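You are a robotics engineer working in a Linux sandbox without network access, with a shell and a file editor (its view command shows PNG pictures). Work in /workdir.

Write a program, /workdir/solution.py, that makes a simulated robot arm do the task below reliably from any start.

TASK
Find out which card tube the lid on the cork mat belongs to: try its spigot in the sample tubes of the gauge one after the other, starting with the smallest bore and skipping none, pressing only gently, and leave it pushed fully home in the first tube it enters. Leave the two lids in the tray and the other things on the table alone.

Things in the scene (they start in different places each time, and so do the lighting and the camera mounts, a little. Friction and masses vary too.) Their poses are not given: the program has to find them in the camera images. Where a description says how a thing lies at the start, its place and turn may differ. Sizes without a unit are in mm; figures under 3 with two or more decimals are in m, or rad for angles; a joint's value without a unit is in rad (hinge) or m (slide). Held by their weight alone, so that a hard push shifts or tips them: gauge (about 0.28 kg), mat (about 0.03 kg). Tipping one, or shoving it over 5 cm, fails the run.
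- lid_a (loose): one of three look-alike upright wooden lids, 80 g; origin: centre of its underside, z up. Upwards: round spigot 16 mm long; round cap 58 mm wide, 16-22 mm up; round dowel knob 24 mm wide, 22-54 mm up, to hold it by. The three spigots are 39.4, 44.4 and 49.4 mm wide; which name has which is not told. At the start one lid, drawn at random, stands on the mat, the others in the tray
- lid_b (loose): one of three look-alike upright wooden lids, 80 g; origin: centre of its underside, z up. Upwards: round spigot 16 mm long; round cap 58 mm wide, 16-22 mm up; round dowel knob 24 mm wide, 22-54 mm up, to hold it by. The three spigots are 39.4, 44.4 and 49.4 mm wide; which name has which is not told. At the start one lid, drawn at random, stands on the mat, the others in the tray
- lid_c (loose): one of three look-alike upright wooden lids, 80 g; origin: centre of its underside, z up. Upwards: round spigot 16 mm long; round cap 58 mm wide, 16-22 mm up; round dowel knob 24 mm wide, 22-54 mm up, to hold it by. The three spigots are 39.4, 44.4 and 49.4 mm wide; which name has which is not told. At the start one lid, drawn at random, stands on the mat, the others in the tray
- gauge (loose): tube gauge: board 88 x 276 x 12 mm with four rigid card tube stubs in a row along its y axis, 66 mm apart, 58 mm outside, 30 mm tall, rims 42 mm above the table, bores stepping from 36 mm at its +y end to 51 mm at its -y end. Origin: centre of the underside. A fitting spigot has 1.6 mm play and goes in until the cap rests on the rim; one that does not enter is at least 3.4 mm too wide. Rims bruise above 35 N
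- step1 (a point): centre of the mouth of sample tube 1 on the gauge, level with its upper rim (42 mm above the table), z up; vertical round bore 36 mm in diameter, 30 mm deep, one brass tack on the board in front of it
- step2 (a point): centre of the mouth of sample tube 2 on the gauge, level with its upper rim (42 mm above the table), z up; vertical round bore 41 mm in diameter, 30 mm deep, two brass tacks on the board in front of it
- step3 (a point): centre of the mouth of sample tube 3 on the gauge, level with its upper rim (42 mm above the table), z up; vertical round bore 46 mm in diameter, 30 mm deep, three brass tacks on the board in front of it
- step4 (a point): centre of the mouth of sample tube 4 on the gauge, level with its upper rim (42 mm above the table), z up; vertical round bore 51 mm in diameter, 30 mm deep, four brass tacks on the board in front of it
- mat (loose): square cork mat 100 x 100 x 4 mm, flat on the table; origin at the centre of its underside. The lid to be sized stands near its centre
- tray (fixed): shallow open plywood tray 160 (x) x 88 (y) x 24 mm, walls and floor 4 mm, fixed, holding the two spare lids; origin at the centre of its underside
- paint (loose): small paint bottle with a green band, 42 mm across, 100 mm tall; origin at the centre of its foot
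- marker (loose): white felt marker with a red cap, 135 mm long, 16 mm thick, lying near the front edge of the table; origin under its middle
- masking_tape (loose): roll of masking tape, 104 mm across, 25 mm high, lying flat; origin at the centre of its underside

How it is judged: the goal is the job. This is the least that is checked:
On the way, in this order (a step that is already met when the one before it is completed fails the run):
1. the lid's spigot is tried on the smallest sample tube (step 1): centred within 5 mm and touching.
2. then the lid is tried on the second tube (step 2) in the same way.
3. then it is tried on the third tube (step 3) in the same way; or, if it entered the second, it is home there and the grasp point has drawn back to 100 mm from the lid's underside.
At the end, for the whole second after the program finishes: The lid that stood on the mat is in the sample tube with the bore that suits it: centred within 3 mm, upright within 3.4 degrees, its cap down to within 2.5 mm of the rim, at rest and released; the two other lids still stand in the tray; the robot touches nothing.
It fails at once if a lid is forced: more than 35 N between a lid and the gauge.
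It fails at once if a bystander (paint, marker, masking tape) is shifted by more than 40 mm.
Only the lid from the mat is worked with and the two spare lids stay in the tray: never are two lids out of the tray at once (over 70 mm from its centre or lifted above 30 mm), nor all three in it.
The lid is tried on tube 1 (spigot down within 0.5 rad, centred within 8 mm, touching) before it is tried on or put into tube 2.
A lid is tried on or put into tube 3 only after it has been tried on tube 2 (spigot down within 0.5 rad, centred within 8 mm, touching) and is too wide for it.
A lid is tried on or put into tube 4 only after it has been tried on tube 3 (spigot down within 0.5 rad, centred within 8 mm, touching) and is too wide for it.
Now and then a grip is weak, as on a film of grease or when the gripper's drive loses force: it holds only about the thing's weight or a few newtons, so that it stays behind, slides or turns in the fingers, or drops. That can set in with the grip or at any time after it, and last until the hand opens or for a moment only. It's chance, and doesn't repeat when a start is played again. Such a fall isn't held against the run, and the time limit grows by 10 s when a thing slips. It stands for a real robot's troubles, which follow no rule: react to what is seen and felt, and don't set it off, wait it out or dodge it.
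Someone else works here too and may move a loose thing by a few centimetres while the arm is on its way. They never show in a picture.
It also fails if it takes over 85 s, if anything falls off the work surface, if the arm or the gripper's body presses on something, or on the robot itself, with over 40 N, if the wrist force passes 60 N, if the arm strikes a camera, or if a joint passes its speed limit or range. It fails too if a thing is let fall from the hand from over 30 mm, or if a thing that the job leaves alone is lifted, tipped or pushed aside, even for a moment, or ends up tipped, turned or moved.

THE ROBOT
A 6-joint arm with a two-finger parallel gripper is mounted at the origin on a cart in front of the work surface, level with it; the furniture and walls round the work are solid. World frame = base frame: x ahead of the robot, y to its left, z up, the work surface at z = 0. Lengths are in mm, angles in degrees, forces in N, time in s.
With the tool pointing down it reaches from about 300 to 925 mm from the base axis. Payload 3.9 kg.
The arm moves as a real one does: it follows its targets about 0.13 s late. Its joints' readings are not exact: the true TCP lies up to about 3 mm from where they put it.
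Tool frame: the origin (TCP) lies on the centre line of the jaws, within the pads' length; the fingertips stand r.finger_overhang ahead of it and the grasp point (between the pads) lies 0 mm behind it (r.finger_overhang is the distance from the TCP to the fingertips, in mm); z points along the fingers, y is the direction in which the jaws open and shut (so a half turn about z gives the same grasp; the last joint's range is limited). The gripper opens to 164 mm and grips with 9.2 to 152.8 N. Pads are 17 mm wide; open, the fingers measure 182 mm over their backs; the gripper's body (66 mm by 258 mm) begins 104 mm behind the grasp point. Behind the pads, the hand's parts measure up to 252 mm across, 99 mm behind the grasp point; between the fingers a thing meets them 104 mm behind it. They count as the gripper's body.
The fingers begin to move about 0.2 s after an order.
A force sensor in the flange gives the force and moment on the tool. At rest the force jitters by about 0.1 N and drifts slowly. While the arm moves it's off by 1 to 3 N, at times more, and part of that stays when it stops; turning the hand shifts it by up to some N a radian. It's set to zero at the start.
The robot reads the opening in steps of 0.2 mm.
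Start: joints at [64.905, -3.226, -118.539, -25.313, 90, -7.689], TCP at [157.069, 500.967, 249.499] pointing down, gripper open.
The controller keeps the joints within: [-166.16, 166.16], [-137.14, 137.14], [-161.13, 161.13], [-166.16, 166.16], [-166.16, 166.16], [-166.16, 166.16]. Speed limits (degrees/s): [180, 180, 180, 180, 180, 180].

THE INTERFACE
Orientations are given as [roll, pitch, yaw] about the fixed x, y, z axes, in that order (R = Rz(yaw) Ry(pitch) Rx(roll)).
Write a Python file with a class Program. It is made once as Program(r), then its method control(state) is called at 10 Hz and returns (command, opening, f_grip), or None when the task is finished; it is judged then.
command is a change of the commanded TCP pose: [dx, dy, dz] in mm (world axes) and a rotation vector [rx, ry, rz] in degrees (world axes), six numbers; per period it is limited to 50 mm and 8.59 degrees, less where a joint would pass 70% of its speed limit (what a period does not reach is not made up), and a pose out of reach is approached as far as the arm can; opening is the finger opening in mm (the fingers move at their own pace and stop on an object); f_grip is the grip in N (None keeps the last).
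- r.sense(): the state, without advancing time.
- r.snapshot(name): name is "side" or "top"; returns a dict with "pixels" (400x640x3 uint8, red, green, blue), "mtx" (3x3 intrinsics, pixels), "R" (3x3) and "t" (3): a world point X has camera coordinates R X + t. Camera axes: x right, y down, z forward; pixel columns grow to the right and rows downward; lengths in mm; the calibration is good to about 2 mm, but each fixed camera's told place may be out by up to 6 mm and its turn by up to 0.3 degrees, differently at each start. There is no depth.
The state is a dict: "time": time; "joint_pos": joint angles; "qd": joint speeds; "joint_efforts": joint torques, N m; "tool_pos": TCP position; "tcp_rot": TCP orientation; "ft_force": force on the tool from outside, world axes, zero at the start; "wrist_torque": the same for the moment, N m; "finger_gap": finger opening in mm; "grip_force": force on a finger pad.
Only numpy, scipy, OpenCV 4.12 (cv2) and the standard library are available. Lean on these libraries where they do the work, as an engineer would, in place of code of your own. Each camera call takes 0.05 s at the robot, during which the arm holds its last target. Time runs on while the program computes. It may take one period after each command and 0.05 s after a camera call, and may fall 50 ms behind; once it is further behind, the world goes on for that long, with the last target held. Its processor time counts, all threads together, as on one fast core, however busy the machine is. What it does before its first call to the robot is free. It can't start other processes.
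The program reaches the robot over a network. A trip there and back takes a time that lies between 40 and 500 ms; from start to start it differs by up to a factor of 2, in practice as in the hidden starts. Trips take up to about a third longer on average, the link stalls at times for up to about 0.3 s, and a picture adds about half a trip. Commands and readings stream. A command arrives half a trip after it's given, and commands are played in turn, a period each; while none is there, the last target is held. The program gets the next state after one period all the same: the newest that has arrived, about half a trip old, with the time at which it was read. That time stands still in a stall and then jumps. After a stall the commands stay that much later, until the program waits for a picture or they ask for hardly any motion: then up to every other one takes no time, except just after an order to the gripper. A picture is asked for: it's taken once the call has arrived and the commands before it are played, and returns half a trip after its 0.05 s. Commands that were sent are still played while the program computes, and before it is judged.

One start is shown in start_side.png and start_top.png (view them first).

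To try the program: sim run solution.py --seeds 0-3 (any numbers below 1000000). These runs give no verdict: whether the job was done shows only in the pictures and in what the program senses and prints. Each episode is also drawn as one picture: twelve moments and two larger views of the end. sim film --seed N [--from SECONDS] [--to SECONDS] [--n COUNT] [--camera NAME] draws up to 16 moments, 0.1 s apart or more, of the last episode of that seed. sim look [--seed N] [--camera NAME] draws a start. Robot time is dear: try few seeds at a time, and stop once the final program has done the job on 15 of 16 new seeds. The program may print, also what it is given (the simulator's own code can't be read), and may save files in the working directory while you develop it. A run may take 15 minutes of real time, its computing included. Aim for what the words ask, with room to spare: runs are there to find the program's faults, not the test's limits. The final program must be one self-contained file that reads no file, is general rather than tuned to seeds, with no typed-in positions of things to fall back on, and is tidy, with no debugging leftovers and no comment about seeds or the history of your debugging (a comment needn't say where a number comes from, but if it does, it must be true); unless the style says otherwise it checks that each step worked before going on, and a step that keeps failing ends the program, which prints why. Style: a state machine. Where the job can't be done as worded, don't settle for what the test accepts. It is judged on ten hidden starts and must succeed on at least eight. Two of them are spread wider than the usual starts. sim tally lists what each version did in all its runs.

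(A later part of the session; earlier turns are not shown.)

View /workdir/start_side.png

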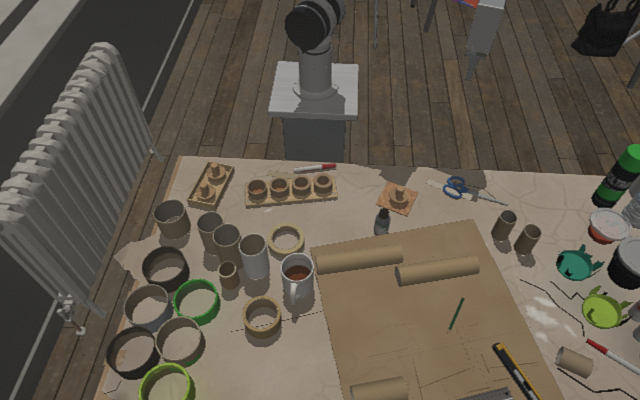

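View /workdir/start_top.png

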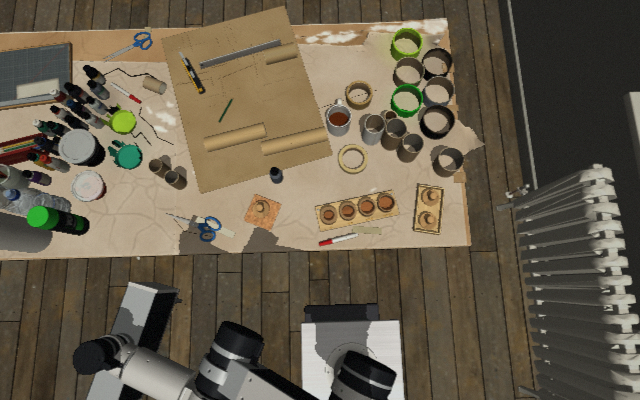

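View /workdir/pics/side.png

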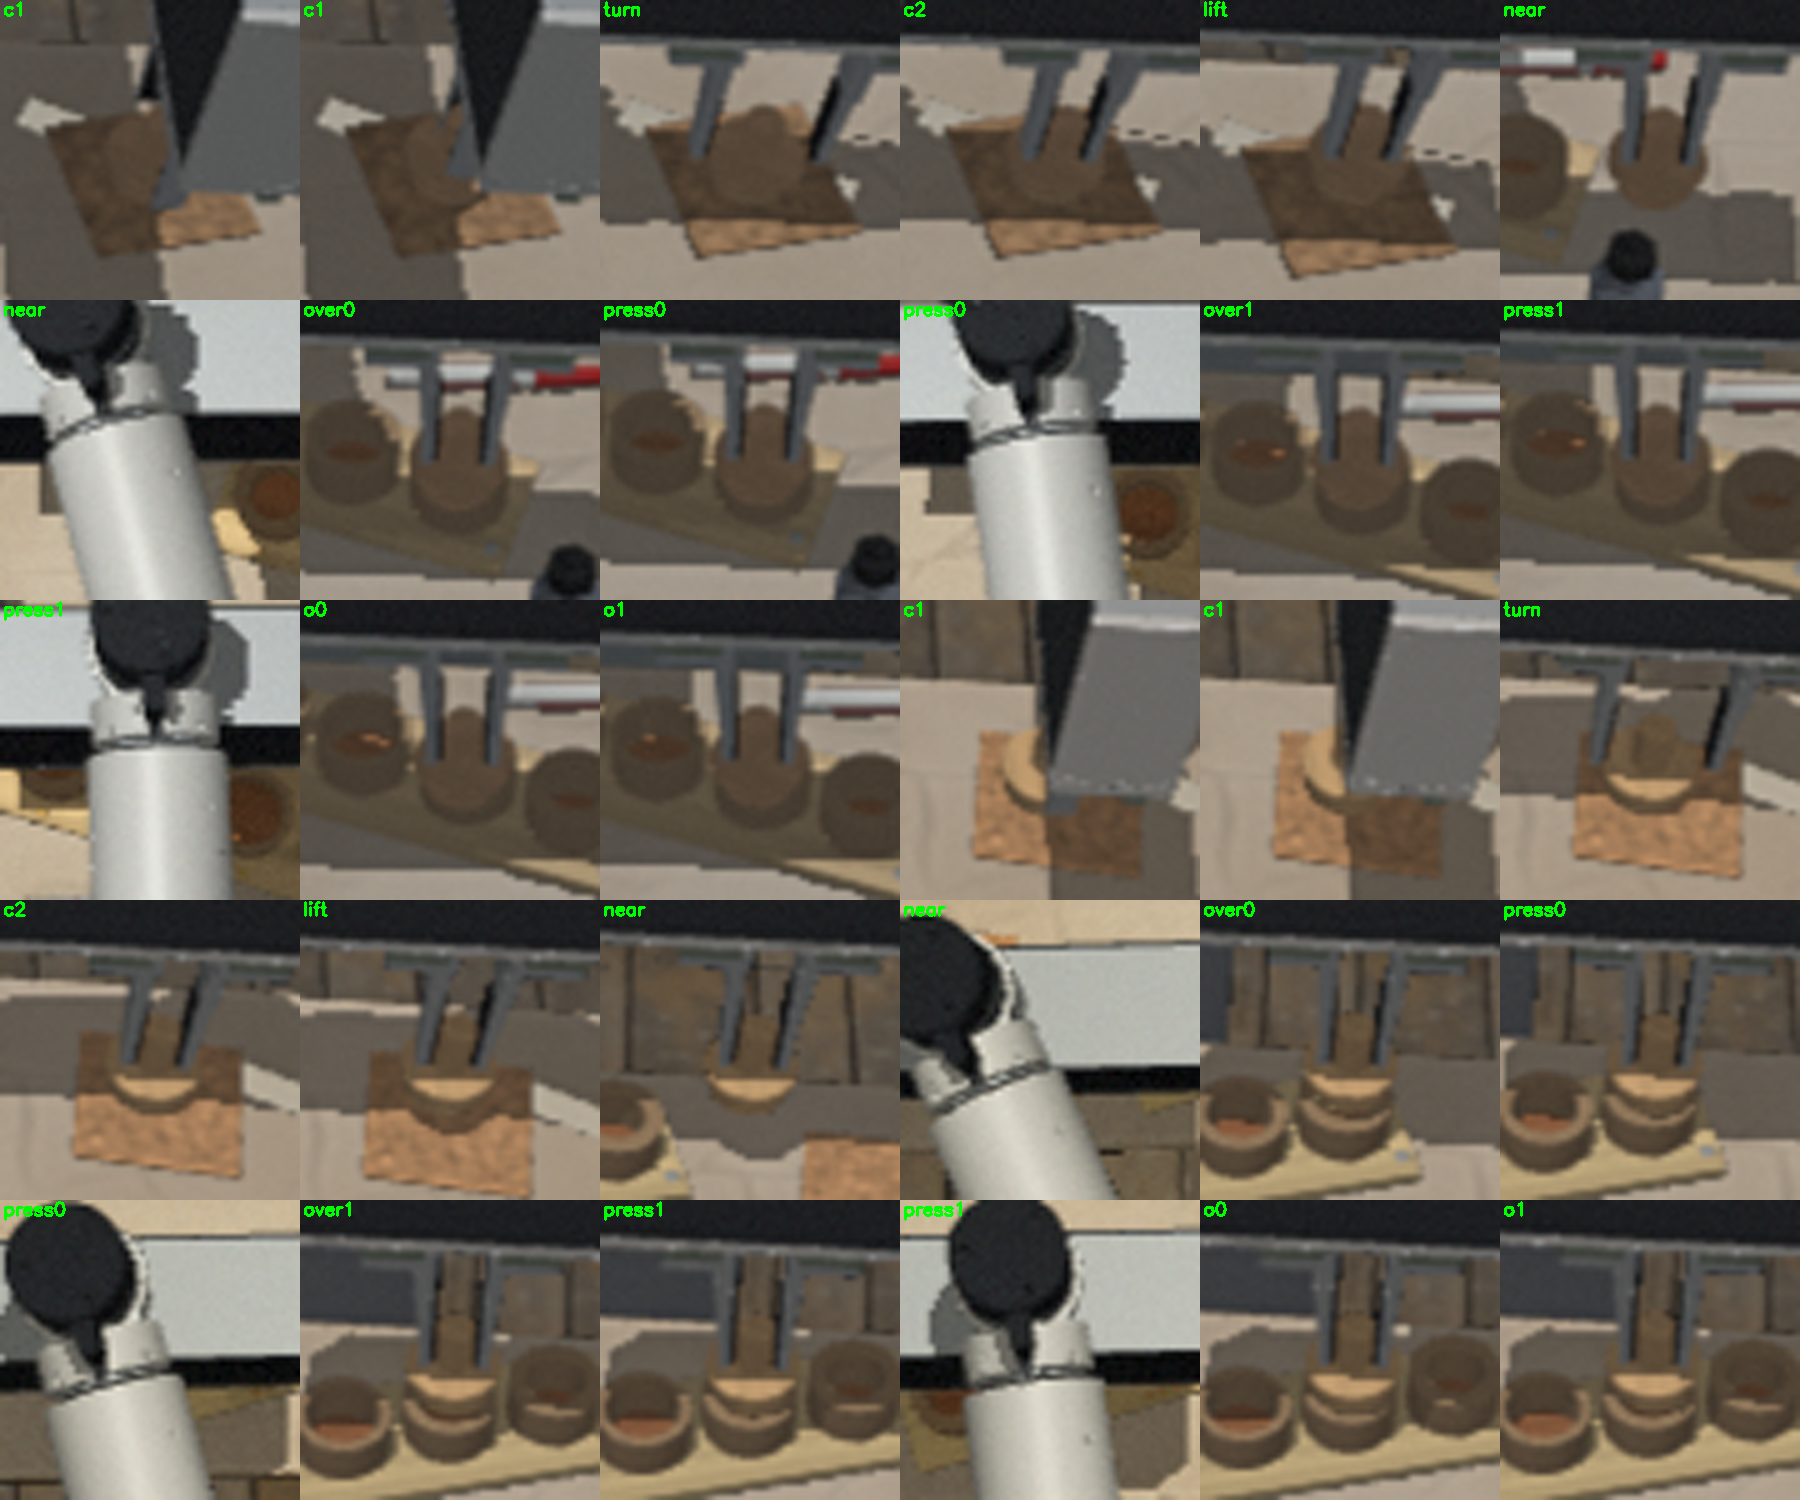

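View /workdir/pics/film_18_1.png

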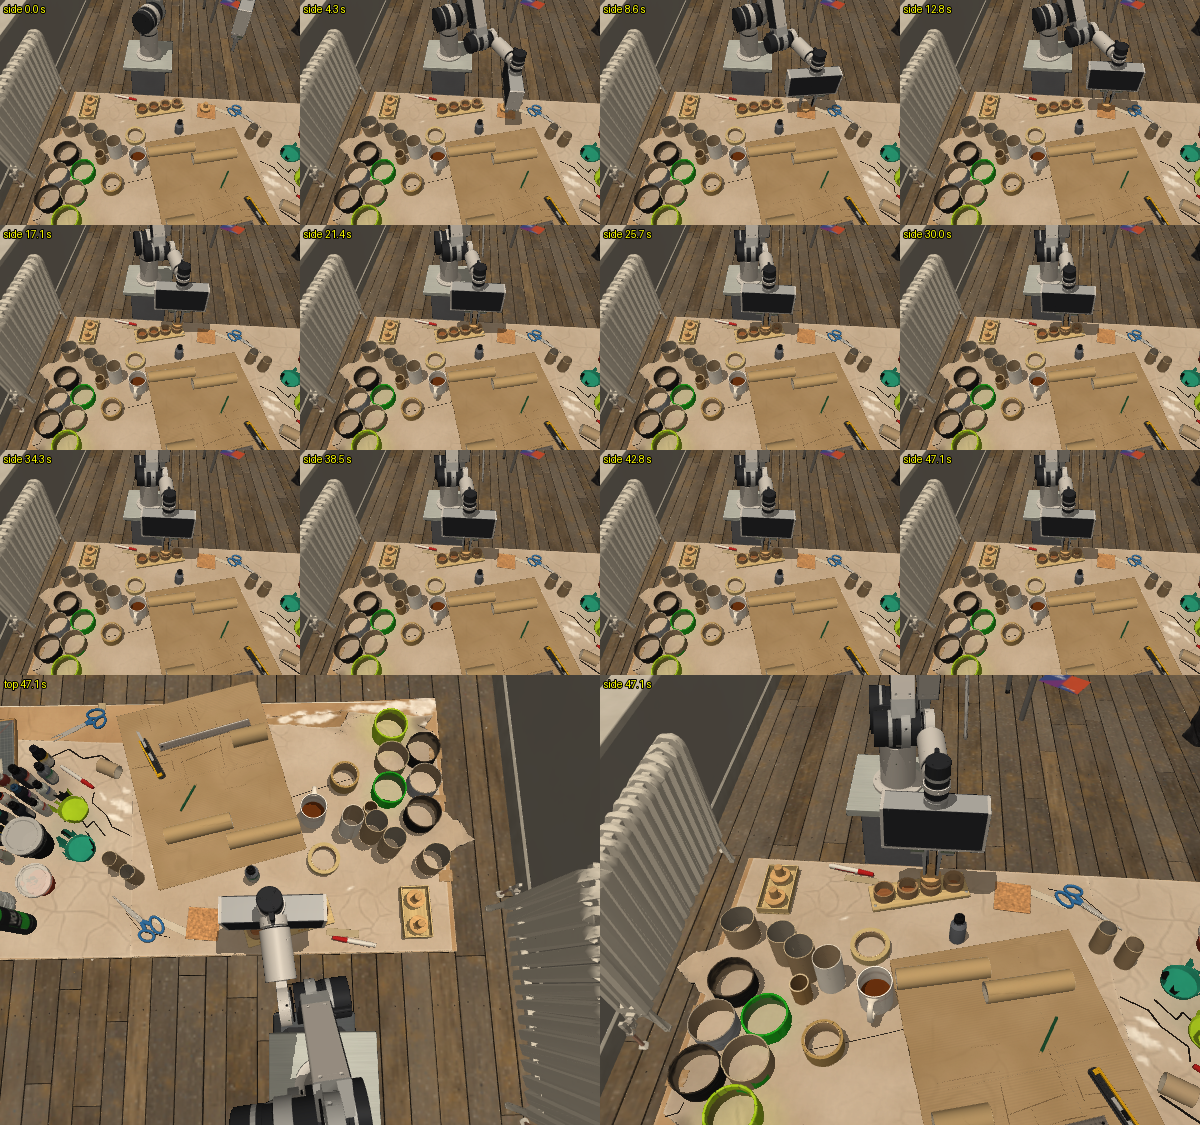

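```bash
cd /workdir; cat > p1.py <<'E'
"""Try the lid from the cork mat in the gauge's tubes, smallest first, and leave it in the first it enters.

Seeing: the things are drawn from their known sizes, with shading and shadows, and the drawing is fitted
to both cameras' pictures while the arm stands clear. A lid that the hand has just let go of stands at a
known hand position, so a picture of it ties the cameras to the arm: once on the mat, once on the first tube.

Feeling: the spigot is lowered onto each rim and slid in a small spiral under a light load. A tube is
passed over only if the spigot stays at rim height all the way round.

Units are mm, N, s and radians. Places on the table are complex numbers, x + iy.
"""
from collections import Counter, namedtuple

import cv2
import numpy as np
from scipy.optimize import least_squares
from scipy.spatial.transform import Rotation

cv2.setNumThreads(1)

# The things.
BORES = (36.0, 41.0, 46.0, 51.0)
TUBE_PITCH, TUBE_RADIUS, RIM_Z = 66.0, 29.0, 42.0
BOARD_HALF, BOARD_Z = (44.0, 138.0), 12.0
MAT_HALF, MAT_Z = (50.0, 50.0), 4.0
MEAN_SPIGOT_RADIUS, SPIGOT_LENGTH = 22.2, 16.0
CAP_RADIUS, CAP_TOP = 29.0, 22.0
KNOB_RADIUS, KNOB_TOP = 12.0, 54.0
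BOTTLE_RADIUS, BOTTLE_TOP = 21.0, 100.0
HOME_Z = RIM_Z - SPIGOT_LENGTH

# Rough colours in full light, for the coarse search. The fine fit solves for its own.
COLOURS = {"table": (195, 175, 148), "cork": (185, 128, 78), "board": (205, 175, 112), "card": (168, 130, 88),
           "floor": (155, 92, 50), "wood": (205, 162, 104), "bottle": (60, 65, 72)}
AMBIENT = 0.45
CAMERAS = ("top", "side")
REACH_CENTRE, REACH_SPREAD = 575 + 0j, 275 + 600j  # the part of the table that is searched


# ---------------------------------------------------------------- models

Pose = namedtuple("Pose", "at yaw z", defaults=(0.0, 0.0))
Slab = namedtuple("Slab", "material at yaw half top")
Post = namedtuple("Post", "material part at radius bottom top bore", defaults=(0.0,))


def tube_centres(gauge):
    return gauge.at + (1.5 - np.arange(len(BORES))) * TUBE_PITCH * 1j * np.exp(1j * gauge.yaw)


def gauge_model(pose):
    return [Slab("board", pose.at, pose.yaw, BOARD_HALF, BOARD_Z)] + [
        Post("card", "tube", at, TUBE_RADIUS, BOARD_Z, RIM_Z, bore / 2) for at, bore in zip(tube_centres(pose), BORES)]


def mat_model(pose):
    return [Slab("cork", pose.at, pose.yaw, MAT_HALF, MAT_Z)]


def lid_model(pose):
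    return [Post("wood", "spigot", pose.at, MEAN_SPIGOT_RADIUS, pose.z, pose.z + SPIGOT_LENGTH),
            Post("wood", "cap", pose.at, CAP_RADIUS, pose.z + SPIGOT_LENGTH, pose.z + CAP_TOP),
            Post("wood", "knob", pose.at, KNOB_RADIUS, pose.z + CAP_TOP, pose.z + KNOB_TOP)]


def mat_with_lid_model(pose):
    return mat_model(pose) + lid_model(pose._replace(z=MAT_Z))


def bottle_model(pose):
    return [Post("bottle", "body", pose.at, BOTTLE_RADIUS, 0.0, 0.7 * BOTTLE_TOP),
            Post("bottle", "neck", pose.at, 0.6 * BOTTLE_RADIUS, 0.7 * BOTTLE_TOP, BOTTLE_TOP)]


# ---------------------------------------------------------------- pictures

class View:
    """A picture with its calibration; `shift` corrects the camera's told place."""

    def __init__(self, shot, shift=0j):
        self.image = shot["pixels"].astype(np.float32)
        self.matrix = shot["mtx"] @ shot["R"]
        self.eye = -shot["R"].T @ shot["t"] + (shift.real, shift.imag, 0)

    def project(self, at, z):
        p = self.matrix @ ((at.real, at.imag, z) - self.eye)
        return p[:2] / p[2]

    def on_plane(self, pixels, z):
        ray = np.concatenate([pixels, np.ones_like(pixels[..., :1])], -1) @ np.linalg.inv(self.matrix).T
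        return complex(*self.eye[:2]) + (ray[..., 0] + 1j * ray[..., 1]) / ray[..., 2] * (z - self.eye[2])

    def outline(self, solids, margin):
        """The box of pixels round some solids, and their mask in it, widened by `margin` pixels."""
        corners = np.array([self.project(s.at + corner * (s.radius if isinstance(s, Post) else np.hypot(*s.half)), z)
                            for s in solids for corner in (1 + 1j, 1 - 1j, -1 + 1j, -1 - 1j) for z in (0, s.top)])
        u0, v0 = np.maximum(corners.min(0) - margin - 1, 0).astype(int)
        u1, v1 = np.minimum(corners.max(0) + margin + 2, self.image.shape[1::-1]).astype(int)
        pixels = np.stack(np.meshgrid(np.arange(u0, u1), np.arange(v0, v1)), -1)
        kernel = cv2.getStructuringElement(cv2.MORPH_ELLIPSE, (2 * margin + 1,) * 2)
        mask = cv2.dilate(Canvas(self, pixels).covered(solids).astype(np.uint8), kernel)
        u, v, w, h = cv2.boundingRect(mask)
        return pixels[v:v + h, u:u + w], mask[v:v + h, u:u + w]


class Canvas:
    """Draws slabs and posts into given pixels of a view."""
    BLUR = 1.9  # softness of an edge, mm

    def __init__(self, view, pixels):
        self.eye = complex(*view.eye[:2])
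        self.foot = view.on_plane(pixels, 0)
        self.slope = view.on_plane(pixels, 1) - self.foot
        self.facing = self.slope / np.abs(self.slope)

    def hit(self, z):
        return self.foot + self.slope * z

    def inside(self, distance):
        return 0.5 - 0.5 * np.tanh(distance / self.BLUR)

    def disc(self, at, radius, z):
        return self.inside(np.abs(self.hit(z) - at) - radius)

    def rectangle(self, slab, places):
        p = (places - slab.at) * np.exp(-1j * slab.yaw)
        return self.inside(np.maximum(np.abs(p.real) - slab.half[0], np.abs(p.imag) - slab.half[1]))

    @staticmethod
    def miss(post, foot, slope):
        """By how much the lines foot + slope * z pass a post."""
        z = np.clip(((post.at - foot) / slope).real, post.bottom, post.top)
        return np.abs(foot + slope * z - post.at) - post.radius

    def unshadowed(self, z, posts, light):
        foot = self.hit(z) - light * z
        misses = [self.miss(post, foot, light) for post in posts if post.top > z]
        return 1 - self.inside(np.min(misses, 0)) if misses else 1.0

    def wall_light(self, at, radius, light):
        """Direct light on the visible side of a round wall. A bore has a negative radius."""
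        across = np.clip(((self.foot - at) * self.facing.conj()).imag / radius, -1, 1)
        normal = self.facing * (np.sqrt(1 - across ** 2) + 1j * across)
        return np.maximum((normal * np.conj(light)).real, 0)

    def layers(self, solids, light):
        """(face, cover, direct light), back to front. `light` is the run towards the lamp per mm of rise."""
        posts = sorted((s for s in solids if isinstance(s, Post)), key=lambda s: (s.top, -abs(s.at - self.eye)))
        slabs = [s for s in solids if isinstance(s, Slab)]
        lit = self.unshadowed(0, posts, light)
        for slab in slabs:
            lit = np.minimum(lit, 1 - self.rectangle(slab, self.foot + light * slab.top))
        yield ("table", "top"), np.ones(self.foot.shape), lit
        for slab in slabs:
            yield (slab.material, "edge"), self.rectangle(slab, self.foot), 0.0
            yield ((slab.material, "top"), self.rectangle(slab, self.hit(slab.top)),
                   self.unshadowed(slab.top, posts, light))
        for post in posts:
            yield ((post.material, post.part), self.inside(self.miss(post, self.foot, self.slope)),
                   self.wall_light(post.at, post.radius, light))
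            yield ((post.material, "top"), self.disc(post.at, post.radius, post.top),
                   self.unshadowed(post.top, posts, light))
            if post.bore:
                mouth = self.disc(post.at, post.bore, post.top)
                yield (post.material, "bore"), mouth, self.wall_light(post.at, -post.bore, light)
                yield (("floor", "top"), np.minimum(mouth, self.disc(post.at, post.bore, post.bottom)),
                       self.disc(post.at - light * (post.top - post.bottom), post.bore, post.bottom))

    def draw(self, solids, light):
        """For each face, the share it has of each pixel, and that share times its direct light."""
        faces, covered = {}, 0.0
        for face, cover, lit in reversed(list(self.layers(solids, light))):
            share = np.maximum(cover - covered, 0)
            total, direct = faces.get(face, (0, 0))
            faces[face] = (total + share, direct + share * lit)
            covered = covered + share
        return faces

    def covered(self, solids):
        return self.draw(solids, 1j)["table", "top"][0] < 0.5

    def picture(self, solids, light):
        return sum((AMBIENT * share + (1 - AMBIENT) * direct)[..., None] * COLOURS[face[0]]
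                   for face, (share, direct) in self.draw(solids, light).items()).astype(np.float32)


def slide(image, template, mask, corner, slack):
    """Correlation of a template at every shift of up to `slack` pixels from `corner`, and those shifts."""
    u0, v0 = np.maximum(corner - slack, 0)
    u1, v1 = corner + slack + mask.shape[::-1]
    scores = cv2.matchTemplate(image[v0:v1, u0:u1], template, cv2.TM_CCOEFF_NORMED, mask=mask)
    shifts = np.stack(np.indices(scores.shape)[::-1], -1) + (u0, v0) - corner
    return np.nan_to_num(scores, nan=0, posinf=0, neginf=0).ravel(), shifts.reshape(-1, 2)


def search(view, model, poses, spread, light, margin=3, avoid=()):
    """Slide a drawing of each pose over the picture by up to `spread`. Gives the best (score, pose)."""
    found = []
    for pose in poses:
        solids = model(pose)
        pixels, mask = view.outline(solids, margin)
        z = np.mean([s.top for s in solids])
        anchor = view.project(pose.at, z)
        slack = np.max([np.abs(view.project(pose.at + d, z) - anchor) for d in (spread.real, 1j * spread.imag)], 0)
        scores, shifts = slide(view.image, Canvas(view, pixels).picture(solids, light), mask, pixels[0, 0],
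                               np.ceil(slack).astype(int))
        for place in avoid:
            scores[np.abs(view.on_plane(anchor + shifts, z) - place) < 1.5 * CAP_RADIUS] = 0
        best = scores.argmax()
        found.append((scores[best], pose._replace(at=complex(view.on_plane(anchor + shifts[best], z)))))
    return max(found, key=lambda f: f[0])


class Fit:
    """Compares a drawing of one thing, among a backdrop of others, with the pixels round it."""

    def __init__(self, view, model, pose, backdrop=(), margin=2):
        pixels, mask = view.outline(model(pose), margin)
        pixels = pixels[mask > 0]
        self.model, self.pose, self.backdrop = model, pose, list(backdrop)
        self.canvas = Canvas(view, pixels)
        self.seen = view.image[pixels[:, 1], pixels[:, 0]].astype(float)
        self.weights = np.ones((len(pixels), 1))

    def misfit(self, pose, light):
        """What is left of the pixels when each face is given the colours that suit it best."""
        faces = self.canvas.draw(self.backdrop + self.model(pose), light)
        basis = np.array([column for pair in faces.values() for column in pair]).T
        weighted = basis * self.weights ** 2
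        colours = np.linalg.solve(weighted.T @ basis + 1e-3 * np.eye(basis.shape[1]), weighted.T @ self.seen)
        return basis @ colours - self.seen

    def solve(self, light):
        """The refined pose and light, and the share of the pixels' variance that they explain."""
        def unpack(p):
            return (Pose(self.pose.at + complex(p[0], p[1]), self.pose.yaw + 0.01 * p[2], self.pose.z),
                    light + 0.05 * complex(p[3], p[4]))

        def residuals(p):
            return np.append(self.misfit(*unpack(p)) * self.weights, p * (1, 1, 1, 5, 5))

        p = np.zeros(5)
        for _ in range(2):
            p = least_squares(residuals, p, max_nfev=6, ftol=3e-3).x
            error = np.linalg.norm(self.misfit(*unpack(p)), axis=1, keepdims=True)
            self.weights = 1 / np.hypot(1, error / (3 * np.median(error) + 1))
        spread = self.seen - np.average(self.seen, 0, self.weights[:, 0] ** 2)
        return *unpack(p), 1 - np.sum((error * self.weights) ** 2) / np.sum((spread * self.weights) ** 2)


def hues(image):
    """Colour ratios, which a shadow hardly changes."""
    logs = np.log(cv2.GaussianBlur(image, (0, 0), 0.7) + 4)
    return np.clip(np.dstack([2 * (logs[..., 0] - logs[..., 1]), logs[..., 1] - logs[..., 2]]), 0, 1)


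class NotSeen(Exception):
    """A thing could not be made out in the pictures."""


class Scene:
    """Where the gauge, the lid and the paint bottle are, in the arm's coordinates."""
    MIN_SCORE, MIN_QUALITY = 0.5, 0.75

    def __init__(self):
        self.shift = dict.fromkeys(CAMERAS, 0j)
        self.light = 0.1 + 0.1j
        self.gauge = self.mat = self.lid = self.bottle = self.reference = None
        self.spares = []

    def views(self, shots):
        return {name: View(shots[name], self.shift[name]) for name in CAMERAS}

    def discover(self, shots):
        """Search the table for the things, and bring the two cameras to agree."""
        top, side = self.views(shots).values()
        turns = [Pose(REACH_CENTRE, yaw) for yaw in np.radians(np.arange(-90, 90, 9))]
        _, gauge = search(top, gauge_model, turns, REACH_SPREAD, self.light)
        turns = [gauge._replace(yaw=gauge.yaw + turn + flip) for turn in (-0.05, 0, 0.05) for flip in (0, np.pi)]
        _, gauge = search(top, gauge_model, turns, 10 + 10j, self.light)
        wide = Fit(top, gauge_model, gauge, margin=5)
        runs = np.linspace(-0.9, 0.9, 6)
        light = min((complex(x, y) for x in runs for y in runs), key=lambda s: np.sum(wide.misfit(gauge, s) ** 2))
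        gauge, light, quality = max((Fit(top, gauge_model, gauge._replace(yaw=gauge.yaw + flip)).solve(light)
                                     for flip in (0, np.pi)), key=lambda f: f[2])
        score, from_side = search(side, gauge_model, [gauge], 30 + 30j, light)
        if quality < self.MIN_QUALITY or score < self.MIN_SCORE:
            raise NotSeen("the gauge")

        turns = [Pose(REACH_CENTRE, yaw) for yaw in np.radians(np.arange(0, 90, 11.25))]
        score, mat = search(top, mat_with_lid_model, turns, REACH_SPREAD, light, 5, tube_centres(gauge))
        if score < self.MIN_SCORE:
            raise NotSeen("the mat")

        half = (from_side.at - gauge.at) / 2
        self.shift = {"top": self.shift["top"] + half, "side": self.shift["side"] - half}
        self.gauge, self.mat, self.light = gauge._replace(at=gauge.at + half), mat._replace(at=mat.at + half), light
        self.lid = Pose(self.mat.at, z=MAT_Z)
        self.spares = []
        for _ in range(2):
            _, spare = search(self.views(shots)["side"], lid_model, [Pose(REACH_CENTRE, z=MAT_Z)], REACH_SPREAD,
                              light, 0, [self.mat.at, *tube_centres(self.gauge), *self.spares])
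            self.spares.append(spare.at)

    def support(self, at):
        """The heights at which a lid can stand upright near a place."""
        from_tube = np.abs(tube_centres(self.gauge) - at).min()
        if from_tube < BOARD_HALF[0]:
            return (HOME_Z, RIM_Z) if from_tube < 9 else (RIM_Z,)
        local = (at - self.mat.at) * np.exp(-1j * self.mat.yaw)
        return (MAT_Z,) if max(abs(local.real), abs(local.imag)) < MAT_HALF[0] else (0.0,)

    def find_lid(self, views, spread):
        """The rough pose of the lid: the side view gives a line of sight, the top view the height on it."""
        side = views["side"]
        score, lid = search(side, lid_model, [self.lid], spread * (1 + 1j), self.light, 0, self.spares)
        cap = side.project(lid.at, lid.z + CAP_TOP)
        poses = [Pose(complex(side.on_plane(cap, z + CAP_TOP)), z=z) for z in (0.0, MAT_Z, HOME_Z, RIM_Z)]
        poses = [pose for pose in poses if pose.z in self.support(pose.at)]
        if score < self.MIN_SCORE or not poses:
            raise NotSeen("an upright lid")
        return poses

    def refine(self, views, model, pose, backdrop):
        """Each camera's fit of one thing, and the poorer of their qualities."""
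        fits = {name: Fit(view, model, pose, backdrop).solve(self.light) for name, view in views.items()}
        return {name: f[0] for name, f in fits.items()}, min(f[2] for f in fits.values())

    def update(self, shots, spread):
        """Measure the things again, the lid within `spread` of where it was."""
        views = self.views(shots)
        turns = [self.gauge._replace(yaw=self.gauge.yaw + turn) for turn in np.radians(np.arange(-24, 25, 4))]
        _, gauge = search(views["top"], gauge_model, turns, 70 + 70j, self.light)
        turns = [self.mat._replace(yaw=yaw) for yaw in np.radians(np.arange(0, 90, 10))]
        _, self.mat = search(views["top"], mat_model, turns, 60 + 60j, self.light, 4)
        self.gauge = gauge
        poses = self.find_lid(views, spread)
        if abs(poses[0].at - self.mat.at) < 2 * MAT_HALF[0]:
            self.mat = Fit(views["top"], mat_model, self.mat, lid_model(poses[0])).solve(self.light)[0]
        gauges, quality = self.refine(views, gauge_model, gauge, lid_model(poses[0]))
        if quality < self.MIN_QUALITY:
            raise NotSeen("the gauge")
        self.gauge = mean_pose(gauges)
        backdrop = gauge_model(self.gauge) + mat_model(self.mat)
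        fits = [self.refine(views, lid_model, pose, backdrop) for pose in poses]
        lids, lid_quality = min(fits, key=lambda f: abs(f[0]["top"].at - f[0]["side"].at) - 50 * f[1])
        self.dbg = (gauges, quality, lids, lid_quality)
        if lid_quality < self.MIN_QUALITY or abs(lids["top"].at - lids["side"].at) > 9:
            raise NotSeen("an upright lid")
        self.lid, self.sightings = mean_pose(lids), lids
        self.reference = shots["side"]

    def tie(self, at):
        """Correct the cameras so that the lid last seen stands at this hand position."""
        for name in CAMERAS:
            self.shift[name] += at - self.sightings[name].at
        change = at - self.lid.at
        self.gauge, self.mat, self.lid = (p._replace(at=p.at + change) for p in (self.gauge, self.mat, self.lid))

    def bottle_near(self, shot, path, clearance):
        """Whether the paint bottle may stand within `clearance` of any place on a path."""
        score, bottle = search(View(shot, self.shift["top"]), bottle_model, [Pose(np.mean(path))],
                               complex(np.ptp(path.real), np.ptp(path.imag)) / 2 + clearance * (1.3 + 1.3j),
                               self.light, 2, [*tube_centres(self.gauge), self.lid.at])
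        self.dbg2 = score, bottle.at
        return score > self.MIN_SCORE and np.abs(path - bottle.at).min() < clearance

    def has_moved(self, shot, solids, hidden=()):
        """Whether a thing, now under the hand's shadow, has left the place where it was measured."""
        view = View(shot, self.shift["side"])
        pixels, mask = view.outline(solids, 3)
        if hidden:
            mask = mask * ~Canvas(view, pixels).covered(hidden)
        before = hues(View(self.reference).image)[pixels[..., 1], pixels[..., 0]]
        scores, shifts = slide(hues(view.image), before, mask, pixels[0, 0], 16)
        in_place = np.abs(shifts).max(1) <= 1
        self.dbg3 = scores[in_place].max(), scores.max(), shifts[scores.argmax()]
        return scores[in_place].max() < scores.max() - 0.02


def mean_pose(poses):
    return Pose(*(sum(values) / len(poses) for values in zip(*poses.values())))
E
cat > t2.py <<'E'
from p1 import *
import pickle,time
np.set_printoptions(precision=2,suppress=True,linewidth=200)
ims=[]
for i in range(16):
    d=pickle.load(open(f'data/s{i}.pkl','rb')); S=Scene(); t=time.process_time(); S.discover(d); t1=time.process_time()
    try:S.update(d,50)
    except NotSeen as e: print('NOT',e)
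    t2=time.process_time();g,q,l,ql=S.dbg
    near=S.bottle_near(d['top'],np.linspace(S.lid.at,tube_centres(S.gauge)[0],20),80)
    print(i,np.r_[t1-t,t2-t1,q,ql,S.gauge.yaw,np.degrees(g['side'].yaw-g['top'].yaw)],np.array([S.light,l['side'].at-l['top'].at-g['side'].at+g['top'].at]),np.round(S.spares),near,np.round(S.dbg2,2))
    row=[]
    for n,v in S.views(d).items():
      for m,p,b in((gauge_model,g[n],[]),(lid_model,l[n],mat_model(S.mat))):
        F=Fit(v,m,p,b);px,mk=v.outline(m(p),2);pp,li,_=F.solve(S.light);r=F.misfit(pp,li)
        a=np.zeros((50,220 if m is gauge_model else 60,3),'u1');h,w=mk.shape;w2=a.shape[1]//2
        c=v.image[px[...,1],px[...,0]].copy();a[:h,:min(w,w2)]=c[:50,:w2];c[mk>0]+=r;a[:h,w2:w2+w]=np.clip(c,0,255)[:50,:w2];row.append(a)
    ims.append(np.hstack(row))
cv2.imwrite('pics/top.png',cv2.resize(np.vstack([ims[i] for i in(0,1,2,4,6,10,11,14)])[...,::-1],None,fx=3.4,fy=3.4,interpolation=cv2.INTER_CUBIC))
E
OMP_NUM_THREADS=1 python3 t2.py
```

View /workdir/pics/top.png

```text
0 [ 2.79  0.97  0.93  0.94 -0.29  0.28] [-0.03+0.19j -2.5 -0.19j] [520.-206.j 451.-181.j] False [  0.8   +0.j   608.21+221.05j]
1 [ 2.63  0.9   0.93  0.78  0.27 -0.1 ] [-0.13+0.08j  0.5 +0.84j] [539.-292.j 455.-293.j] False [  0.47  +0.j   412.62+258.98j]
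2 [ 2.66  1.11  0.96  0.97 -0.24  0.49] [ 0.03+0.51j -1.17-4.j  ] [526.-311.j 450.-302.j] False [  0.87  +0.j  623.67+243.7j]
3 [ 2.54  1.18  0.95  0.88  0.05 -0.34] [0.16-0.j   2.56-0.74j] [550.-348.j 469.-356.j] False [  0.8   +0.j   625.15+210.79j]
4 [ 2.76  1.12  0.97  0.94 -0.25  0.53] [ 0.01+0.02j -3.39-0.33j] [532.-286.j 457.-296.j] True [  0.85  +0.j   608.4 +197.61j]
5 [ 2.64  1.05  0.96  0.91 -0.13  0.4 ] [-0.08-0.15j -3.74-0.01j] [521.-296.j 441.-283.j] False [  0.87  +0.j   611.93+227.25j]
6 [ 2.64  1.03  0.95  0.92 -0.07 -0.24] [0.2 -0.j   2.45-2.15j] [557.-258.j 478.-273.j] False [  0.91  +0.j   593.87+243.15j]
7 [ 2.14  0.83  0.95  0.93 -0.16  0.01] [-0.07+0.03j -0.87-0.67j] [517.-279.j 444.-264.j] False [  0.79  +0.j   621.99+234.07j]
8 [ 2.35  0.87  0.96  0.9   0.17 -0.1 ] [-0.09+0.12j -0.26+0.27j] [513.-233.j 434.-219.j] False [  0.79  +0.j   621.56+221.73j]
9 [2.68 1.06 0.96 0.94 0.17 0.67] [ 0.27+0.01j -4.84-1.81j] [533.-308.j 457.-291.j] False [  0.88  +0.j   613.49+213.57j]
10 [ 2.66  1.06  0.95  0.81 -0.21  0.31] [-0.08-0.15j -3.16+0.43j] [514.-345.j 435.-339.j] False [  0.85  +0.j   596.17+192.12j]
11 [ 2.8   1.05  0.96  0.96 -0.28  0.37] [ 0.66+0.62j -0.32+0.25j] [805.-117.j 470.-320.j] False [  0.83  +0.j   614.43+224.07j]
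12 [ 2.66  1.05  0.95  0.85 -0.19  0.51] [-0.03+0.35j -2.12-0.75j] [535.-200.j 456.-204.j] True [  0.79  +0.j   589.99+277.11j]
13 [ 2.59  1.17  0.95  0.85 -0.14  0.06] [ 0.33+0.06j -2.46+0.86j] [578.-232.j 501.-254.j] True [  0.86  +0.j   598.74+259.21j]
NOT an upright lid
14 [2.37 1.19 0.93 0.73 0.22 0.02] [0.  +0.03j 0.78+1.21j] [530.-309.j 454.-292.j] False [  0.83  +0.j   624.89+116.57j]
15 [ 2.14  0.82  0.95  0.89 -0.27 -0.07] [-0.02-0.2j  -0.32-1.27j] [546.-254.j 471.-279.j] False [  0.86  +0.j   607.68+234.45j]
```

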